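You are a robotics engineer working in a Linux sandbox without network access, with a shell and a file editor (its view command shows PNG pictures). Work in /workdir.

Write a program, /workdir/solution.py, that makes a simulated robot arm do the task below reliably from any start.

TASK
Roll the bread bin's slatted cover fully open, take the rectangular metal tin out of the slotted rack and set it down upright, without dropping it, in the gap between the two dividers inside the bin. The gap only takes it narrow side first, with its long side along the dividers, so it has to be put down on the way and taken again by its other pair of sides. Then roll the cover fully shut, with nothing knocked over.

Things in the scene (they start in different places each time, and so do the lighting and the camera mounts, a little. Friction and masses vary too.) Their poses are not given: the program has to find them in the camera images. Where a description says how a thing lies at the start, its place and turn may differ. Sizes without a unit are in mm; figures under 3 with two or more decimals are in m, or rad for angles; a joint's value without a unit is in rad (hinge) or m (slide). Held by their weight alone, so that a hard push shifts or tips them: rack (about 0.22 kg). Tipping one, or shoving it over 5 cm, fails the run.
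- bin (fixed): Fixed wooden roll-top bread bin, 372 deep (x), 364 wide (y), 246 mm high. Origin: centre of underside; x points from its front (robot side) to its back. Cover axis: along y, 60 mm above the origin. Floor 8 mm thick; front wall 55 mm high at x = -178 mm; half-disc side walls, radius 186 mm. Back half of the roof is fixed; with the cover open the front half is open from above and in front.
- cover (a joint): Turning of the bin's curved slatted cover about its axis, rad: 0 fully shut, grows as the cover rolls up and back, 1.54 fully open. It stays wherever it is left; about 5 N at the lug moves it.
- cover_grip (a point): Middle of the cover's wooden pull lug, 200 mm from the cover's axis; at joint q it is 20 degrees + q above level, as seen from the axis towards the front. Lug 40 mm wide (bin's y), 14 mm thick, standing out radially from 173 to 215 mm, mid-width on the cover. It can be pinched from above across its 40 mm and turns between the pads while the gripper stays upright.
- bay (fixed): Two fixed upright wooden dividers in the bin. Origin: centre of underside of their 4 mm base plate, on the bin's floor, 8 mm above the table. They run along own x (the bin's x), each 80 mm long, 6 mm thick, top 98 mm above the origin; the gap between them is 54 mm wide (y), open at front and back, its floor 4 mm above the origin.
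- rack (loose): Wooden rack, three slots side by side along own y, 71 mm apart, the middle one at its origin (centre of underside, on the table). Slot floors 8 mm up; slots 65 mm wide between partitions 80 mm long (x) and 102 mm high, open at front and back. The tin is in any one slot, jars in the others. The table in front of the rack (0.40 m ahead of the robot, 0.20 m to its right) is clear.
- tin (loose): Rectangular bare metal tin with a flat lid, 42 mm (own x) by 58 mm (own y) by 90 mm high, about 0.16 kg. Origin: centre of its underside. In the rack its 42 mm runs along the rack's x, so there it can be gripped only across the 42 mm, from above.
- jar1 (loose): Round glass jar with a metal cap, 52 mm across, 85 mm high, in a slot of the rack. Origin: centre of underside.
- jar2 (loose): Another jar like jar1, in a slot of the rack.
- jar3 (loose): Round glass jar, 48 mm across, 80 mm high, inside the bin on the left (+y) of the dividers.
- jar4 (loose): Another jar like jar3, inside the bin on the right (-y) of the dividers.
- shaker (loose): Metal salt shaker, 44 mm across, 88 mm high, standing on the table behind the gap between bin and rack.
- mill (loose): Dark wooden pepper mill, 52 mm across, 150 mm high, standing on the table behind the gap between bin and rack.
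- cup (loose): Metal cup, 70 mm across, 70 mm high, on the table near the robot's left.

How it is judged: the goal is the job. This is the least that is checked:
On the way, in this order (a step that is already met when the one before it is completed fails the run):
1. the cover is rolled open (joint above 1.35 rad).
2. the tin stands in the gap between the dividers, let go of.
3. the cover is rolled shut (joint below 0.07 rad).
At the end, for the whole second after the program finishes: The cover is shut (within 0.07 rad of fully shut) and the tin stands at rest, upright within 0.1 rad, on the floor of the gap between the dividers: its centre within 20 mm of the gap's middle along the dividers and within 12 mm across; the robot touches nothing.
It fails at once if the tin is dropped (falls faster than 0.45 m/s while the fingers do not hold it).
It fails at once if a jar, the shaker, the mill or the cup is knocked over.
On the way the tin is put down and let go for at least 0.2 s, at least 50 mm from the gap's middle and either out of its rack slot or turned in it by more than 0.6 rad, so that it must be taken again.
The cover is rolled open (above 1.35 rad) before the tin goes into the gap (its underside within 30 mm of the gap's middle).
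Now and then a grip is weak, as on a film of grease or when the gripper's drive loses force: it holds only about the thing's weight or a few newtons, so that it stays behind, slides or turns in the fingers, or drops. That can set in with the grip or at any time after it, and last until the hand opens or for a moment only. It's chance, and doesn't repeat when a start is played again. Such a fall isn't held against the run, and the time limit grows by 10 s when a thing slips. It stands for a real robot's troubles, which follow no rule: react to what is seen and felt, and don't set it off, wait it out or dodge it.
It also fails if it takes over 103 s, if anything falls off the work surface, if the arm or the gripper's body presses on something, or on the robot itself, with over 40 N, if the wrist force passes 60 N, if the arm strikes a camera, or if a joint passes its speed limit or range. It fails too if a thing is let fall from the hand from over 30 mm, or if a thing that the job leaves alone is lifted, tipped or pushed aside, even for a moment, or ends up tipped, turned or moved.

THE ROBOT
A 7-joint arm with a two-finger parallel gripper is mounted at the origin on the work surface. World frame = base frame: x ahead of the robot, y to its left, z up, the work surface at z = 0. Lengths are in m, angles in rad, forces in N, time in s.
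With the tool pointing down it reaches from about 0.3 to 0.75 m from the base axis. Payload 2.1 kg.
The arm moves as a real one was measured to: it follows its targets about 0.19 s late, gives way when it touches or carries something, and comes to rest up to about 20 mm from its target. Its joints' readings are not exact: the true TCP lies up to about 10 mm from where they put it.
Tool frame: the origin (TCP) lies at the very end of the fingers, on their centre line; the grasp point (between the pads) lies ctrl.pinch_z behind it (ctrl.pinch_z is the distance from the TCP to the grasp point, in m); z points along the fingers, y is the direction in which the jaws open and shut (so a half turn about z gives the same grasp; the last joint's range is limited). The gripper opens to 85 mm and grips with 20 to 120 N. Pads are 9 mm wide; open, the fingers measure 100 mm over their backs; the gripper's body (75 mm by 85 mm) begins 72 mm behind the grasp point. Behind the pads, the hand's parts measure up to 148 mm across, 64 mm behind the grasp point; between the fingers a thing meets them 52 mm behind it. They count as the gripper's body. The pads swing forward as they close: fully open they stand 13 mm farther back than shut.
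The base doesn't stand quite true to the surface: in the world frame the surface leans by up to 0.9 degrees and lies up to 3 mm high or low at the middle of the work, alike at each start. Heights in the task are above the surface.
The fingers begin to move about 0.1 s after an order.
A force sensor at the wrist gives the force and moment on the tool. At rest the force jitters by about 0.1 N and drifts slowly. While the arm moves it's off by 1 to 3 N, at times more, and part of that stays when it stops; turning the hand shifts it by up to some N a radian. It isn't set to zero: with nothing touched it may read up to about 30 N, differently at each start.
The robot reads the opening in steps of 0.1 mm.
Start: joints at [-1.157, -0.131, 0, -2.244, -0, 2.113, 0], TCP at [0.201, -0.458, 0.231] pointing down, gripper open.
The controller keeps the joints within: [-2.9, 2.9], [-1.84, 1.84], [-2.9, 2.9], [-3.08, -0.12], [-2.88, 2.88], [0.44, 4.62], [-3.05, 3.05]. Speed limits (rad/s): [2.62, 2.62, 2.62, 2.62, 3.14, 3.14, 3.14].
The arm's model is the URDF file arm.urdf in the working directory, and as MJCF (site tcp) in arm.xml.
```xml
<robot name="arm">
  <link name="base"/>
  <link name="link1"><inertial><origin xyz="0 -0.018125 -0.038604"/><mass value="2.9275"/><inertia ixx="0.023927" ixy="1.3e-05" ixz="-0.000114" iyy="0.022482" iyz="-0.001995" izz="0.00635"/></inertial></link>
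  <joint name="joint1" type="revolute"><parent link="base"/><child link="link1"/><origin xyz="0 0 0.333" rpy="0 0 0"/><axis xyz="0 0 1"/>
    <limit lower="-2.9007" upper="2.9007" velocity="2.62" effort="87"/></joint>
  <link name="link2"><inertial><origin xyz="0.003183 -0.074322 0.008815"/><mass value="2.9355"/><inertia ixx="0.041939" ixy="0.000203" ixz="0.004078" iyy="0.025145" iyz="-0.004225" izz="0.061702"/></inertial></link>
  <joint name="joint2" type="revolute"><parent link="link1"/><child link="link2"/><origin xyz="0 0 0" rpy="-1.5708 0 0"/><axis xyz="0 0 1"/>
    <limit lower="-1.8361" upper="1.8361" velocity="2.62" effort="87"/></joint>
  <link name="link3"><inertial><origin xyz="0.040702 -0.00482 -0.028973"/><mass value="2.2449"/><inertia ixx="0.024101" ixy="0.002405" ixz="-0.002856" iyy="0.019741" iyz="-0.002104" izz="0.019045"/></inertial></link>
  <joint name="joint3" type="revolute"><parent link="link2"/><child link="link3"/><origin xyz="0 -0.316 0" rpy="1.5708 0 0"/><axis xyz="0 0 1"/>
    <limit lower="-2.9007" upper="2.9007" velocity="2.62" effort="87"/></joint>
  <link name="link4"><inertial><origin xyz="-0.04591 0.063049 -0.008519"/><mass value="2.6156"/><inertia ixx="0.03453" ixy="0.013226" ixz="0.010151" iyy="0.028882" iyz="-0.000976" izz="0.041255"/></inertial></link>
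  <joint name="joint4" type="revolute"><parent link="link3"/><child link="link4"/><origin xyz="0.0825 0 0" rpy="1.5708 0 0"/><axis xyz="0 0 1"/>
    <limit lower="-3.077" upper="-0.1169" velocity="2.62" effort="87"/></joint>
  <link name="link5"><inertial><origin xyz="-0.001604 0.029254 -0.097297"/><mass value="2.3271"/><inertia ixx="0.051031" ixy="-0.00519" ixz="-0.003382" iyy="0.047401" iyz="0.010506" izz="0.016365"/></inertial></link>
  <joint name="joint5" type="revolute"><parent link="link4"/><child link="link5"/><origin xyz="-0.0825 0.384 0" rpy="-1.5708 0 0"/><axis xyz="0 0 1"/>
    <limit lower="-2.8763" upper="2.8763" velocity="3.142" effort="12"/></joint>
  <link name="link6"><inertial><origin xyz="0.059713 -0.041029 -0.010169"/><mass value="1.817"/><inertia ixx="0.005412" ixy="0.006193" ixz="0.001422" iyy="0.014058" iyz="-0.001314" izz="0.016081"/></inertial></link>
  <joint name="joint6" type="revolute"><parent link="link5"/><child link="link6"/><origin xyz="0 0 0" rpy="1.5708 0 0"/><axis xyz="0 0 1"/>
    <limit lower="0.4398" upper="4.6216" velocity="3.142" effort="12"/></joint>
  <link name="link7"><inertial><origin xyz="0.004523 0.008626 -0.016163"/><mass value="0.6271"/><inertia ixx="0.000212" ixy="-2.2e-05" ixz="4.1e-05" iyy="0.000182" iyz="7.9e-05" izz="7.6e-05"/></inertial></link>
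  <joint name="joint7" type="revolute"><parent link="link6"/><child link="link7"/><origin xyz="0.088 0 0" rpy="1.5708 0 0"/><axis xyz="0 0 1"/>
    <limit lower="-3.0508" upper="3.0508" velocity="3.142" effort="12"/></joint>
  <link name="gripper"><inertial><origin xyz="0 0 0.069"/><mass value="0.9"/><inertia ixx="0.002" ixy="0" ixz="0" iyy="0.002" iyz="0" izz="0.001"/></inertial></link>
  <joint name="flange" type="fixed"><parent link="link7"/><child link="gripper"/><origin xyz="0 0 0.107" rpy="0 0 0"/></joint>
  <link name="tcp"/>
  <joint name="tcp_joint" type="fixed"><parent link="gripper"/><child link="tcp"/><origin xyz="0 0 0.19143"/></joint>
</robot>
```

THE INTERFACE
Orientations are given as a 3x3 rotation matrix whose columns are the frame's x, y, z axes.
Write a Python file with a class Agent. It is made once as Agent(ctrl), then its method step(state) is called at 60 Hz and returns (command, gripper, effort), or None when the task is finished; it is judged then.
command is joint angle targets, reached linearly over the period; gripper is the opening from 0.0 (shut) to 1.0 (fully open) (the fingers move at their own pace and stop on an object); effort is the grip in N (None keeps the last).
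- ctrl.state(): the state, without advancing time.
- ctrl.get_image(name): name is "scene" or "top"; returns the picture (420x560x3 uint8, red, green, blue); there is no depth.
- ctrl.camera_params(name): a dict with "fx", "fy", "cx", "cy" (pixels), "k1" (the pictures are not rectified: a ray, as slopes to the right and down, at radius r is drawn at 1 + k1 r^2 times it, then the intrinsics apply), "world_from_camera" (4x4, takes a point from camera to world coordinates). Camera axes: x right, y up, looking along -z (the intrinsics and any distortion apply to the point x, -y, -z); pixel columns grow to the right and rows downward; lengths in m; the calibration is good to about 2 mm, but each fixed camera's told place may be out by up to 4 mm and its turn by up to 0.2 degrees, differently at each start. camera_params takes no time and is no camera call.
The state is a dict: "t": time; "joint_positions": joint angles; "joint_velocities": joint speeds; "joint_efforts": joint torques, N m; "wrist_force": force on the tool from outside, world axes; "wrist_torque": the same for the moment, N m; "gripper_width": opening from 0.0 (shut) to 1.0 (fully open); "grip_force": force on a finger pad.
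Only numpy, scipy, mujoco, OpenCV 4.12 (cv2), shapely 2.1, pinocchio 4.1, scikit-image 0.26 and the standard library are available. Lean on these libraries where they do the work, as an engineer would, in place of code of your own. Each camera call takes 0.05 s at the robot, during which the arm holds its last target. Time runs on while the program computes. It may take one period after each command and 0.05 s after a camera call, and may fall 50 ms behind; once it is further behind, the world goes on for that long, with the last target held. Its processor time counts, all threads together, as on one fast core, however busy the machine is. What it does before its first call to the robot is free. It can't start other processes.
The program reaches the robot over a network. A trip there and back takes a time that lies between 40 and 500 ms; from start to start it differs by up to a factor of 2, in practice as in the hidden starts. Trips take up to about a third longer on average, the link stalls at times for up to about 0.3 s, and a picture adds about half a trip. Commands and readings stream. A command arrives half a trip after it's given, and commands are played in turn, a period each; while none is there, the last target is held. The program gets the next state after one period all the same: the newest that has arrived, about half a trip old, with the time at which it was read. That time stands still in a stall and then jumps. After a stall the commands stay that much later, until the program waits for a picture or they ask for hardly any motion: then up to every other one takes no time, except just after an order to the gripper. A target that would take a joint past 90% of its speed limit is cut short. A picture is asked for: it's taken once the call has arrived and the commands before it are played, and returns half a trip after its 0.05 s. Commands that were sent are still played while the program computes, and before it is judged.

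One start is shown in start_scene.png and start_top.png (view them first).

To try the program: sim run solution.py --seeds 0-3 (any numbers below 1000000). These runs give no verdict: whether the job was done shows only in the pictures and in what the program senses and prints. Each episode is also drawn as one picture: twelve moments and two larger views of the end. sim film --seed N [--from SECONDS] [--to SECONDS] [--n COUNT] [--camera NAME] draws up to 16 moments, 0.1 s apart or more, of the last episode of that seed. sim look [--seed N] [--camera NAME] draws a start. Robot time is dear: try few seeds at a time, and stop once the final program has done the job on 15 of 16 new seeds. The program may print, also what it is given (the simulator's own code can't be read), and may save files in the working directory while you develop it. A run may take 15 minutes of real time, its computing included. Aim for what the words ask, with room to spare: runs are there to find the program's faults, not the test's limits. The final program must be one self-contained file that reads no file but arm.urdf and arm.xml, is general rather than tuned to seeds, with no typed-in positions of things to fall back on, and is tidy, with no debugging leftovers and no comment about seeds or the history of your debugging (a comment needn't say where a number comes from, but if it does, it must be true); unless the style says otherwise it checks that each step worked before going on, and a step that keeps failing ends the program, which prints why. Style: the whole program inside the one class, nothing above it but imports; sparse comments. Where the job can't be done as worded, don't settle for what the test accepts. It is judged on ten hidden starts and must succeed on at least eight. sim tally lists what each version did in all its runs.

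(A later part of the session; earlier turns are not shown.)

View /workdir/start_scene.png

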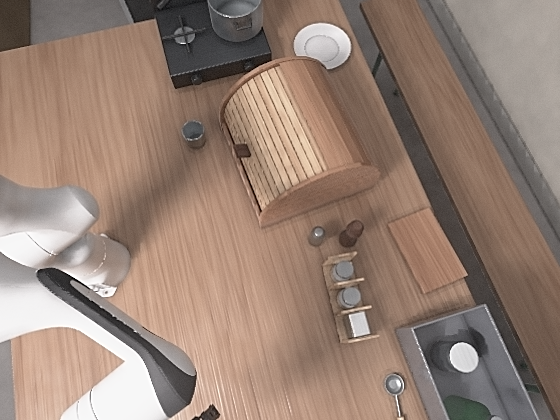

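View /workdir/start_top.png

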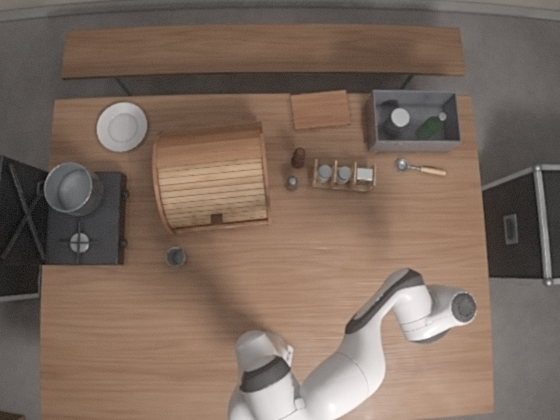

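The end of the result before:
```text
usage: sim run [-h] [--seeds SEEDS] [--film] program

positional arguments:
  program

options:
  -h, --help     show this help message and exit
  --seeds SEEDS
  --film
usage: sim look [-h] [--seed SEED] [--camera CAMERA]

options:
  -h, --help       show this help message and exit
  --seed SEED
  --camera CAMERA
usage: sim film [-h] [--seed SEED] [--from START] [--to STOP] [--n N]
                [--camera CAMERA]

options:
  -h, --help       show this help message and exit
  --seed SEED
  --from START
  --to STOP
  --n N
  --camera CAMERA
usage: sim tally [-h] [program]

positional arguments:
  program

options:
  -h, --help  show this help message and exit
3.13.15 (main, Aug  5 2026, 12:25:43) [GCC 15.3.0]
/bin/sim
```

```bash
cd /workdir; mkdir -p dev/cap; cat > dev/cap.py <<'E'
import numpy as np, pickle, os, glob, time
class Agent:
    def __init__(s, ctrl):
        s.c=ctrl
    def step(s, st):
        c=s.c
        d={n:dict(imgs=[c.get_image(n) for _ in range(2)],p=c.camera_params(n)) for n in ('scene','top')}
        d['st']=st
        print(c.pinch_z, st, c.state()['t'], d['scene']['p'], d['top']['p'], [a for a in dir(c) if a[0]!='_'])
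        pickle.dump(d,open('/workdir/dev/cap/%d.pkl'%time.time_ns(),'wb'))
        return None
E
time sim run dev/cap.py --seeds 0-3; ls dev/cap pics
```

```text
seed 0: ran (2.07 s)
  peaks (forces smoothed over 0.04 s; joint_speed as a share of its limit): {'wrist_N': 0.07, 'joint_speed': 0.0}
  printed:
    0.0187 {'t': 0.0, 'joint_positions': array([-1.15700716e+00, -1.27923698e-01,  1.34281089e-05, -2.24378765e+00,
            2.07125990e-08,  2.11269207e+00,  1.33520995e-05]), 'joint_velocities': array([-1.00712313e-03, -9.07359005e-04, -4.92782275e-04,  3.85583729e-05,
            9.46700109e-04,  1.04471328e-03, -1.50949057e-04]), 'joint_efforts': array([ 1.61018340e-01, -2.68083371e+01,  6.05449584e-02,  2.34412532e+01,
            6.90513168e-01,  2.48257874e+00,  1.30309536e-02]), 'wrist_force': array([ 2.73572677,  5.2495673 , -8.79248274]), 'wrist_torque': array([ 0.1572483 , -0.00819657,  0.04100209]), 'grip_force': 0.0, 'gripper_width': 0.9999999999999999} 0.725 {'fx': 381.2694961200665, 'fy': 381.2694961200665, 'cx': 274.7232380025227, 'cy': 210.9792980445299, 'k1': 0.014725640698884124, 'world_from_camera': array([[ 0.93345504,  0.34435872, -0.10039305,  0.39513357],
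           [-0.35852835,  0.88721743, -0.2903492 , -0.34140652],
           [-0.01091381,  0.30702168,  0.95163994,  1.12798587],
           [ 0.        ,  0.        ,  0.        ,  1.        ]])} {'fx': 407.0119679854767, 'fy': 407.0119679854767, 'cx': 279.9055155478942, 'cy': 206.36545945441262, 'k1': -0.11813148867284907, 'world_from_camera': array([[-5.88252979e-03,  9.87410249e-01, -1.58070856e-01,
             2.99107920e-01],
           [-9.99982675e-01, -5.84252058e-03,  7.17799448e-04,
            -4.57812975e-02],
           [-2.14769697e-04,  1.58072340e-01,  9.87427511e-01,
             1.47349900e+00],
           [ 0.00000000e+00,  0.00000000e+00,  0.00000000e+00,
             1.00000000e+00]])} ['PlanningError', 'camera_params', 'get_image', 'pinch_z', 'state']
seed 1: ran (2.32 s)
  peaks (forces smoothed over 0.04 s; joint_speed as a share of its limit): {'wrist_N': 0.07, 'joint_speed': 0.0}
  printed:
    0.0187 {'t': 0.0, 'joint_positions': array([-1.15699867e+00, -1.27915919e-01,  1.58956746e-06, -2.24379610e+00,
            2.41872579e-06,  2.11271453e+00, -3.42685415e-06]), 'joint_velocities': array([-0.00087056, -0.00056054,  0.00128891,  0.00084644,  0.00106392,
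            0.00033586,  0.0001166 ]), 'joint_efforts': array([ 1.62180178e-01, -2.67996919e+01,  6.47010103e-02,  2.34515443e+01,
            6.98214182e-01,  2.48589909e+00,  1.28955934e-02]), 'wrist_force': array([ 0.77939928, -5.01062576, -2.26742409]), 'wrist_torque': array([ 0.01581036, -0.01192336,  0.00544822]), 'grip_force': 0.0, 'gripper_width': 0.9999999999999999} 0.95 {'fx': 381.2694961200665, 'fy': 381.2694961200665, 'cx': 274.7232380025227, 'cy': 210.9792980445299, 'k1': 0.014725640698884124, 'world_from_camera': array([[ 0.95114501,  0.2916532 , -0.10129948,  0.3967771 ],
           [-0.30869432,  0.89243037, -0.32905296, -0.36334719],
           [-0.00556662,  0.34424765,  0.93886238,  1.09147829],
           [ 0.        ,  0.        ,  0.        ,  1.        ]])} {'fx': 407.0119679854767, 'fy': 407.0119679854767, 'cx': 279.9055155478942, 'cy': 206.36545945441262, 'k1': -0.11813148867284907, 'world_from_camera': array([[-0.01999909,  0.9861152 , -0.16485401,  0.28425267],
           [-0.9997872 , -0.02055933, -0.00169262, -0.03599939],
           [-0.0050584 ,  0.16478508,  0.98631653,  1.49627838],
           [ 0.        ,  0.        ,  0.        ,  1.        ]])} ['PlanningError', 'camera_params', 'get_image', 'pinch_z', 'state']
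seed 2: ran (2.0 s)
  peaks (forces smoothed over 0.04 s; joint_speed as a share of its limit): {'wrist_N': 0.07, 'joint_speed': 0.0}
  printed:
    0.0187 {'t': 0.0, 'joint_positions': array([-1.15698724e+00, -1.27915628e-01,  7.04929189e-06, -2.24378844e+00,
           -6.81700630e-06,  2.11272134e+00,  2.23049740e-06]), 'joint_velocities': array([ 0.00050888, -0.00018794,  0.00084027, -0.00064226,  0.00094864,
           -0.00014064, -0.00017207]), 'joint_efforts': array([ 1.60862378e-01, -2.68076272e+01,  5.17801093e-02,  2.34411589e+01,
            6.92881607e-01,  2.48316548e+00,  3.67982761e-03]), 'wrist_force': array([-0.20461921, -1.90437783, -7.54708379]), 'wrist_torque': array([ 0.05397653, -0.1046194 ,  0.022832  ]), 'grip_force': 0.0, 'gripper_width': 0.9999999999999999} 0.6583 {'fx': 381.2694961200665, 'fy': 381.2694961200665, 'cx': 274.7232380025227, 'cy': 210.9792980445299, 'k1': 0.014725640698884124, 'world_from_camera': array([[ 0.92236834,  0.37362909, -0.09817305,  0.41498664],
           [-0.38591978,  0.87973966, -0.27771218, -0.33684171],
           [-0.01739462,  0.29403984,  0.95563487,  1.11558993],
           [ 0.        ,  0.        ,  0.        ,  1.        ]])} {'fx': 407.0119679854767, 'fy': 407.0119679854767, 'cx': 279.9055155478942, 'cy': 206.36545945441262, 'k1': -0.11813148867284907, 'world_from_camera': array([[ 0.01493467,  0.98684542, -0.16097535,  0.29395259],
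           [-0.99964283,  0.01830462,  0.01947192, -0.01809241],
           [ 0.02216237,  0.16062705,  0.98676632,  1.49930582],
           [ 0.        ,  0.        ,  0.        ,  1.        ]])} ['PlanningError', 'camera_params', 'get_image', 'pinch_z', 'state']
seed 3: ran (2.23 s)
  peaks (forces smoothed over 0.04 s; joint_speed as a share of its limit): {'wrist_N': 0.07, 'joint_speed': 0.0}
  printed:
    0.0187 {'t': 0.0, 'joint_positions': array([-1.15699548e+00, -1.27917155e-01, -1.42938242e-06, -2.24378941e+00,
            1.38439001e-05,  2.11271005e+00,  4.90729274e-06]), 'joint_velocities': array([ 2.14195923e-05, -3.63588621e-06,  9.63347557e-05, -4.24824253e-04,
            4.96204021e-04, -9.41208396e-04, -2.93857120e-04]), 'joint_efforts': array([ 1.69639486e-01, -2.68039354e+01,  5.62936611e-02,  2.34332636e+01,
            6.92656848e-01,  2.48818335e+00,  1.46998789e-02]), 'wrist_force': array([ 2.47966736e+00, -1.04851590e-03,  2.48996206e-01]), 'wrist_torque': array([-0.00567823, -0.03762752,  0.01156343]), 'grip_force': 0.0, 'gripper_width': 0.9999999999999999} 0.8667 {'fx': 381.2694961200665, 'fy': 381.2694961200665, 'cx': 274.7232380025227, 'cy': 210.9792980445299, 'k1': 0.014725640698884124, 'world_from_camera': array([[ 0.9421714 ,  0.3212042 , -0.09560817,  0.41356847],
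           [-0.33503017,  0.89573244, -0.29226389, -0.35273589],
           [-0.00823705,  0.30739429,  0.95154658,  1.11670618],
           [ 0.        ,  0.        ,  0.        ,  1.        ]])} {'fx': 407.0119679854767, 'fy': 407.0119679854767, 'cx': 279.9055155478942, 'cy': 206.36545945441262, 'k1': -0.11813148867284907, 'world_from_camera': array([[ 0.02306856,  0.99043252, -0.13605609,  0.30722492],
           [-0.99970529,  0.02182389, -0.01063289, -0.03501716],
           [-0.00756189,  0.13626128,  0.99064407,  1.50050797],
           [ 0.        ,  0.        ,  0.        ,  1.        ]])} ['PlanningError', 'camera_params', 'get_image', 'pinch_z', 'state']
4 run
dev/cap:
1799213024471699210.pkl
1799213024548163044.pkl
1799213024572229929.pkl
1799213024598588919.pkl

pics:

real	0m4.747s
user	0m0.028s
sys	0m0.000s
```

```bash
cd /workdir; sed -i '/print(c.pinch/d' dev/cap.py; sim run dev/cap.py --seeds 4-15 | grep seed; ls dev/cap pics . ; cat > dev/view.py <<'E'
import pickle,glob,cv2,numpy as np
fs=sorted(glob.glob('dev/cap/*.pkl'))
for n in ('scene','top'):
    ims=[pickle.load(open(f,'rb'))[n]['imgs'][0][:,:,::-1] for f in fs]
    cv2.imwrite(f'dev/{n}_all.png',np.vstack([np.hstack(ims[i*4:i*4+4]) for i in range(4)]))
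E
python3 dev/view.py; sim look --seed 1; sim look --seed 1 --camera foo
```

```text
seed 4: ran (2.18 s)
seed 5: ran (2.02 s)
seed 6: ran (2.3 s)
seed 7: ran (2.09 s)
seed 8: ran (2.0 s)
seed 9: ran (2.33 s)
seed 10: ran (2.31 s)
seed 11: ran (2.1 s)
seed 12: ran (2.18 s)
seed 13: ran (2.34 s)
seed 14: ran (2.18 s)
seed 15: ran (2.14 s)
.:
arm.urdf
arm.xml
dev
pics
start_scene.png
start_top.png

dev/cap:
1799213024471699210.pkl
1799213024548163044.pkl
1799213024572229929.pkl
1799213024598588919.pkl
1799213035842163633.pkl
1799213035951039355.pkl
1799213035993966599.pkl
1799213036039317067.pkl
1799213040217489583.pkl
1799213040263756972.pkl
1799213040276067120.pkl
1799213040553366753.pkl
1799213044313735787.pkl
1799213044634537645.pkl
1799213044642402606.pkl
1799213045141138889.pkl

pics:
picture: /workdir/pics/look_1.png
refused: cameras: scene, top
```

View /workdir/dev/scene_all.png

View /workdir/dev/top_all.png

View /workdir/pics/look_1.png

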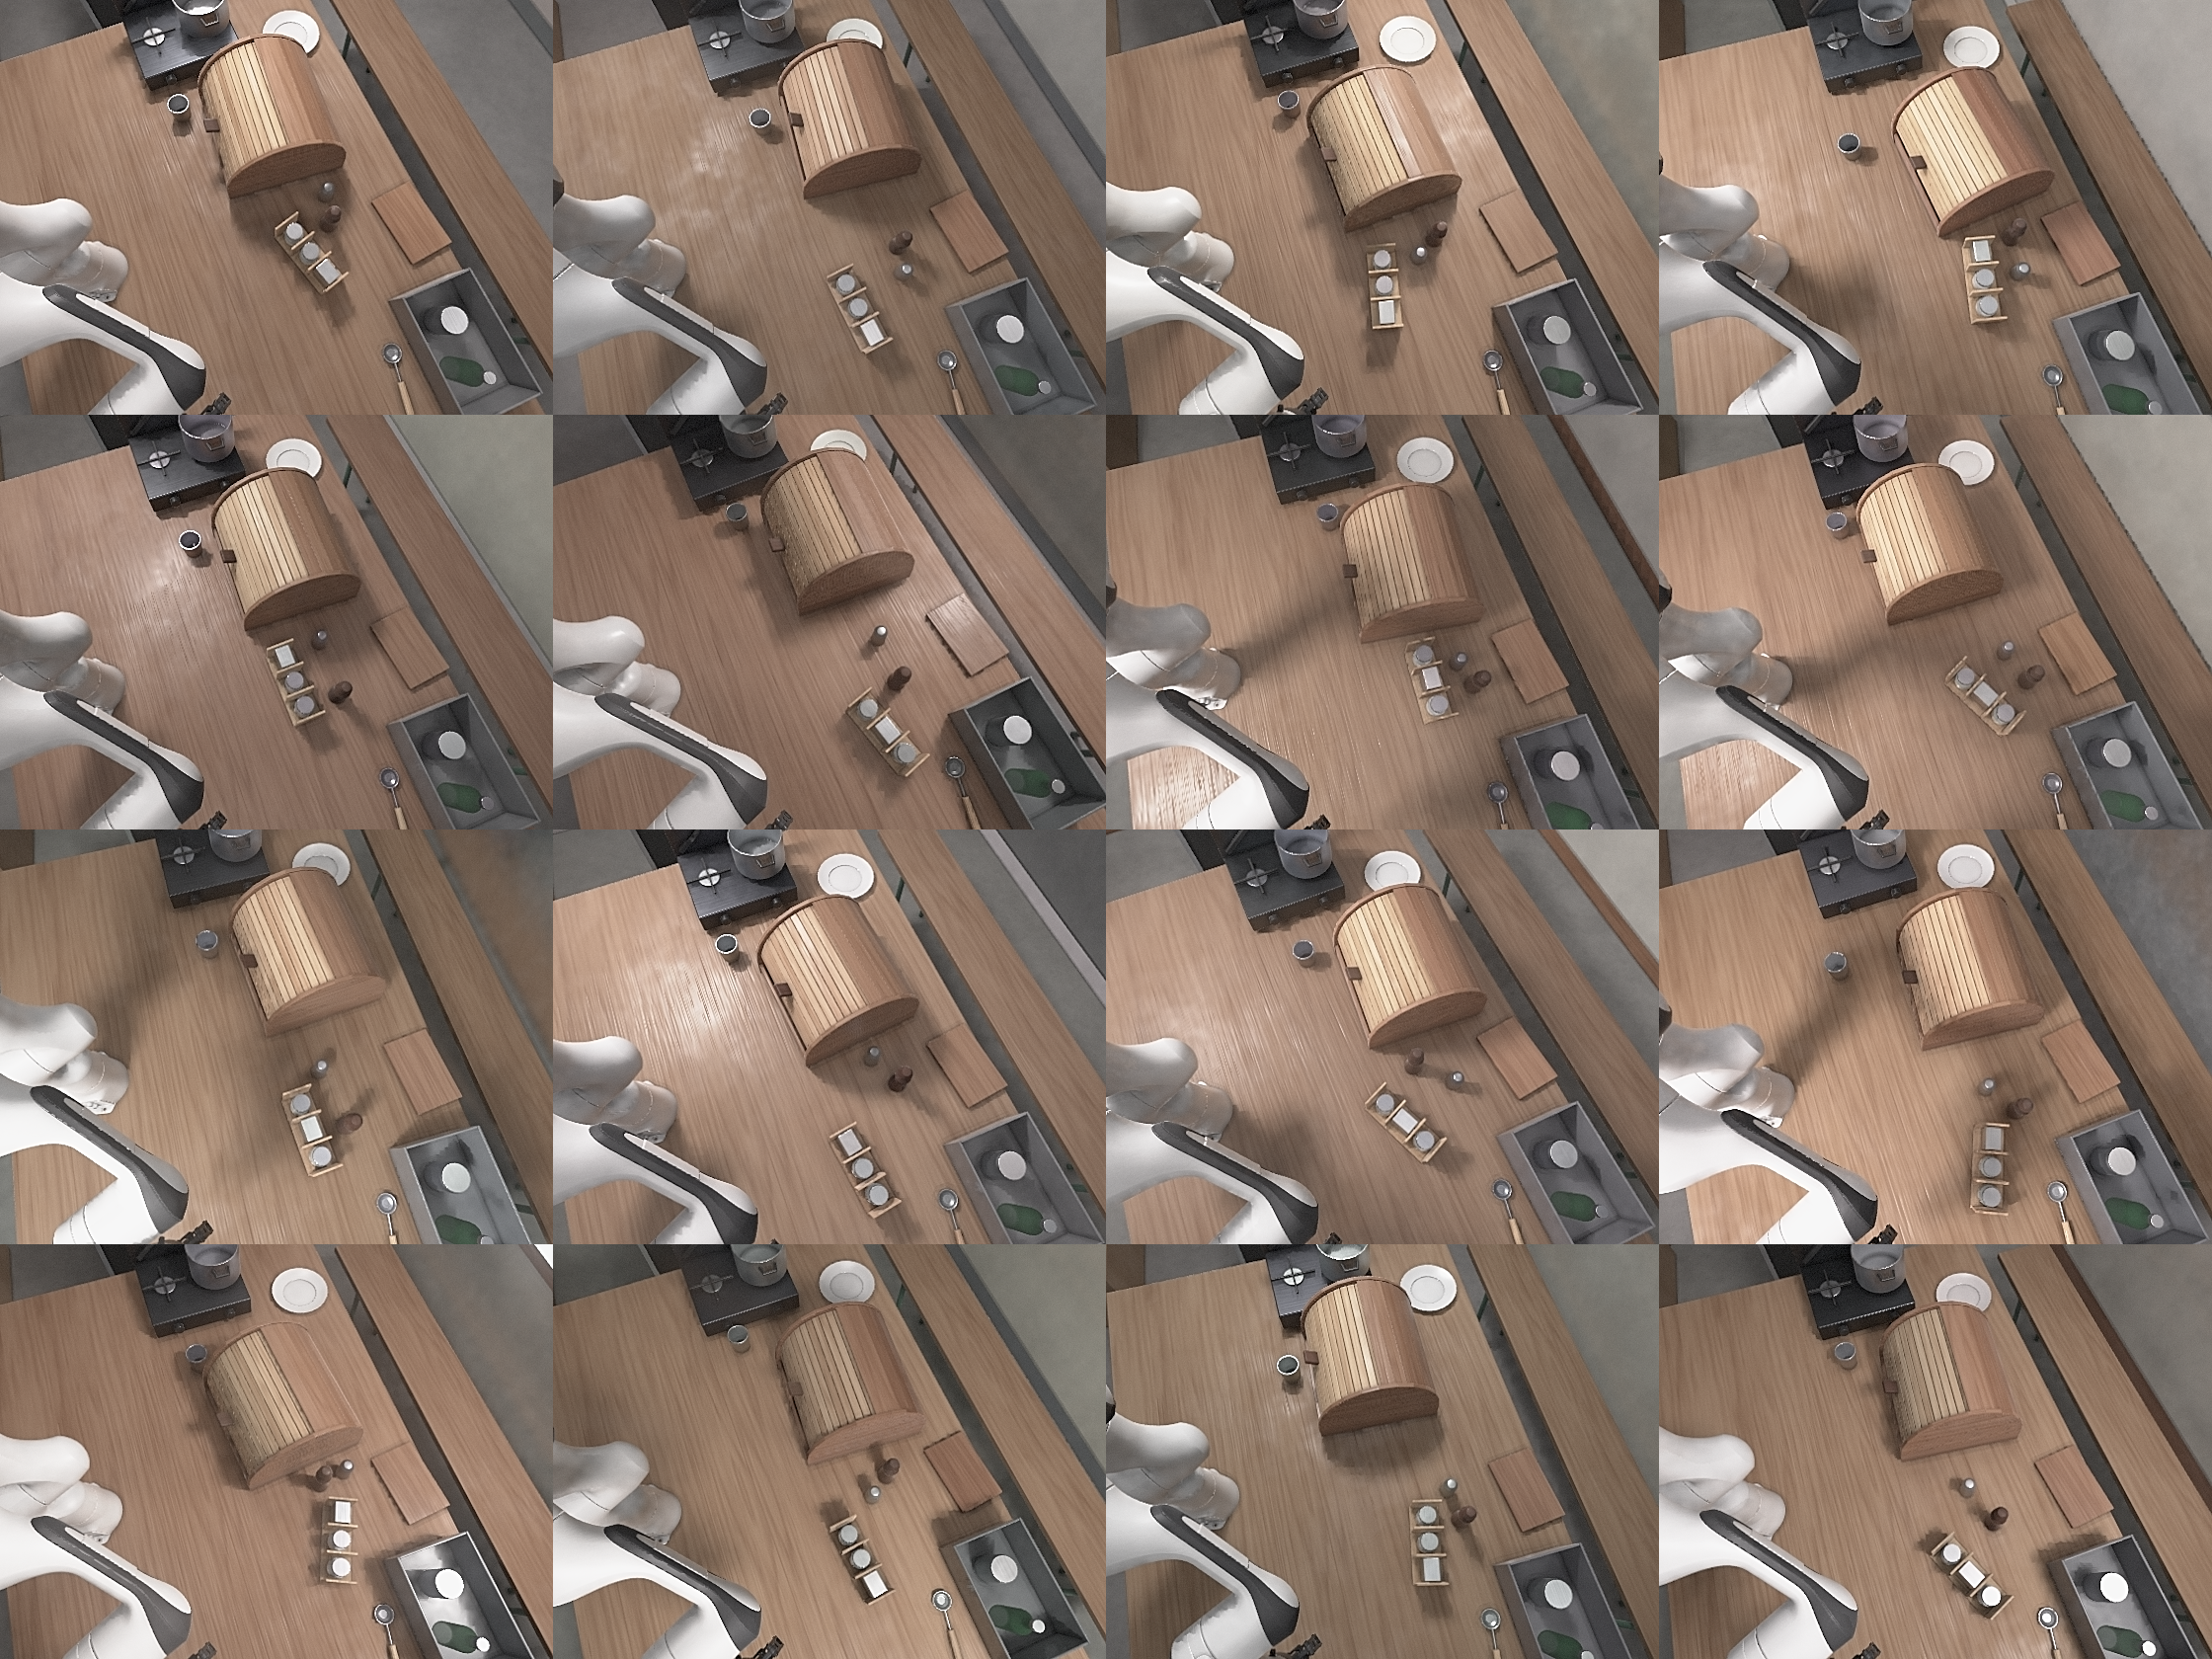

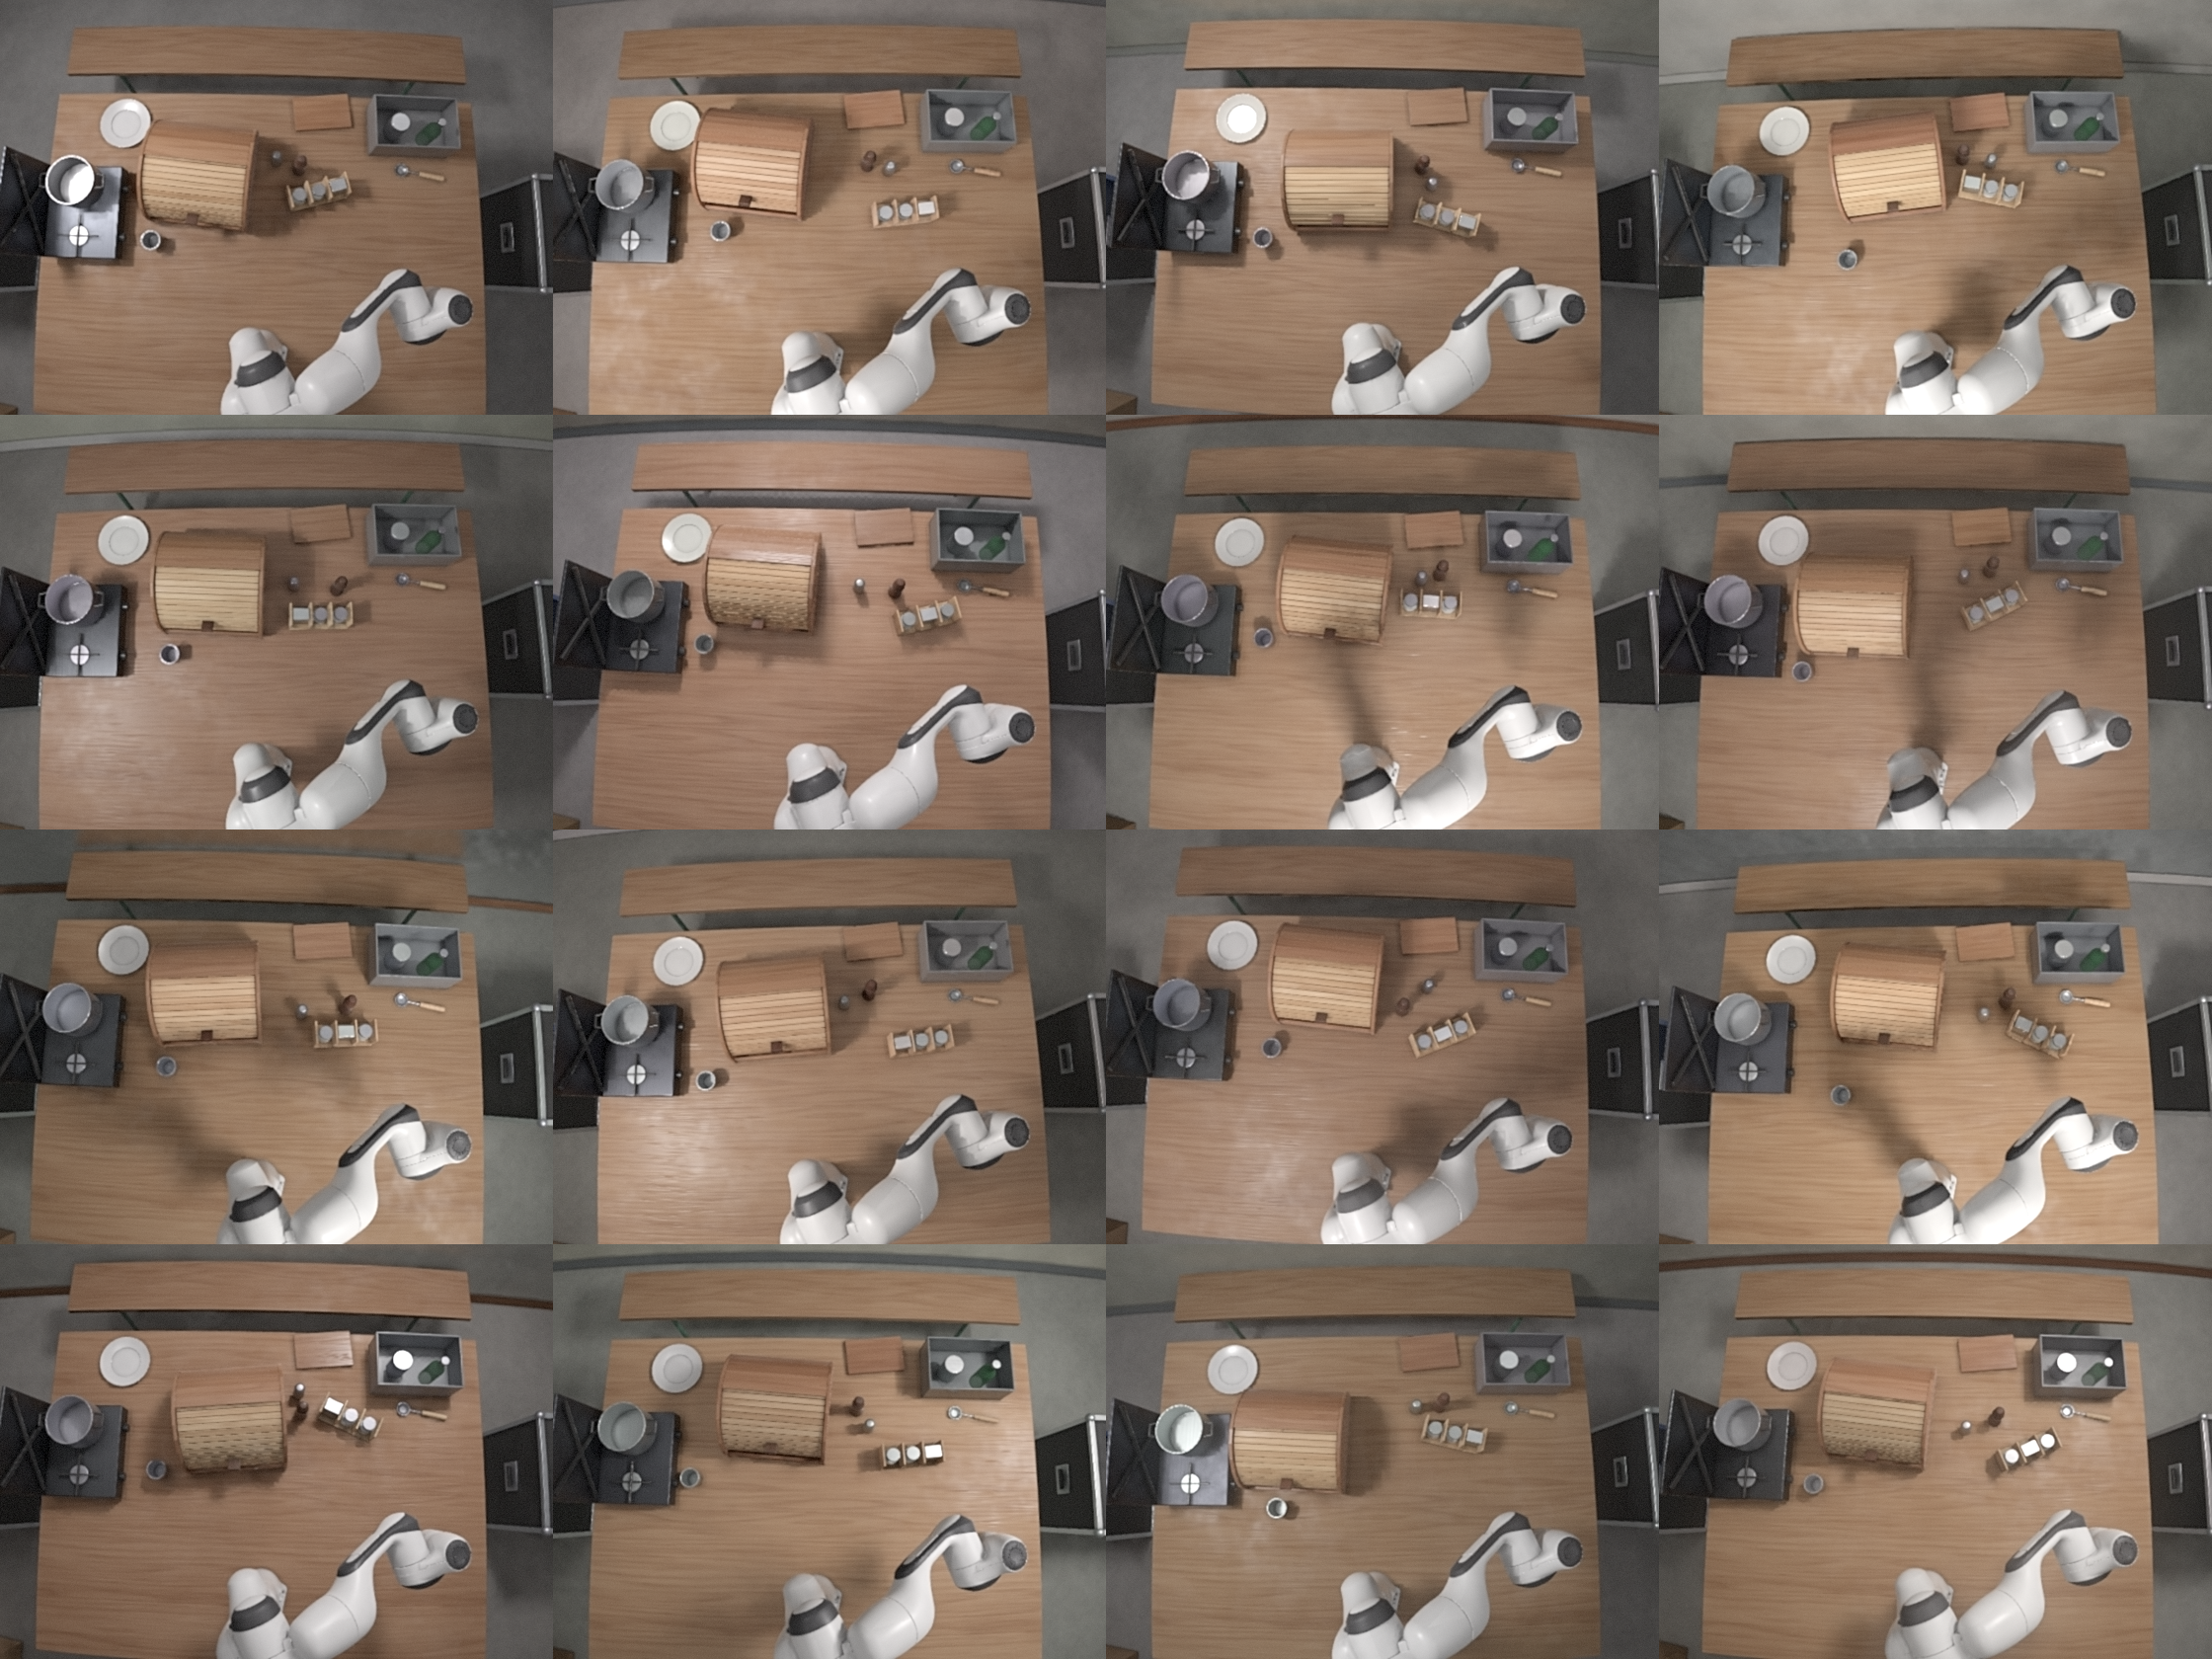

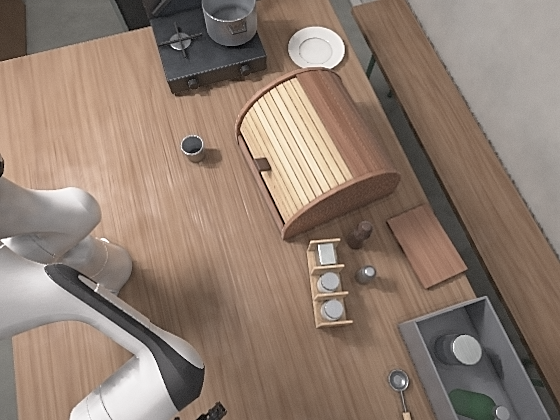

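```bash
cd /workdir; cat > dev/common.py <<'E'
import pickle,glob,cv2,numpy as np
def load():
    return [pickle.load(open(f,'rb')) for f in sorted(glob.glob('/workdir/dev/cap/*.pkl'))]
def proj(p,X):
    T=p['world_from_camera']; c=(np.asarray(X,float)-T[:3,3])@T[:3,:3]
    u=c[...,0]/-c[...,2]; v=-c[...,1]/-c[...,2]; k=1+p['k1']*(u*u+v*v)
    return np.stack([p['fx']*u*k+p['cx'],p['fy']*v*k+p['cy']],-1)
def crop(img,p,X,h,z):
    u,v=proj(p,X); M=np.array([[z,0,(h-u)*z],[0,z,(h-v)*z]])
    return cv2.warpAffine(np.ascontiguousarray(img[:,:,::-1]),M,(2*h*z,2*h*z),flags=cv2.INTER_CUBIC)
E
cat > dev/v2.py <<'E'
from common import *
D=load()
rows=[]
for n in ('scene','top'):
    rows.append(np.hstack([crop(D[i][n]['imgs'][0],D[i][n]['p'],[.62,.2,.15],90,4) for i in (1,12,14)]))
cv2.imwrite('a.png',np.vstack(rows))
rows=[]
for n in ('scene','top'):
    rows.append(np.hstack([crop(D[i][n]['imgs'][0],D[i][n]['p'],[.58,-.22,.09],60,6) for i in (0,6,13)]))
cv2.imwrite('b.png',np.vstack(rows))
a=D[0]['top']['imgs'];print((a[0].astype(float)-a[1]).std());a=D[0]['scene']['imgs'];print((a[0].astype(float)-a[1]).std())
E
cd dev; python3 v2.py
```

View /workdir/dev/a.png

View /workdir/dev/b.png

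```text
3.062458975608276
3.1954711565151
```

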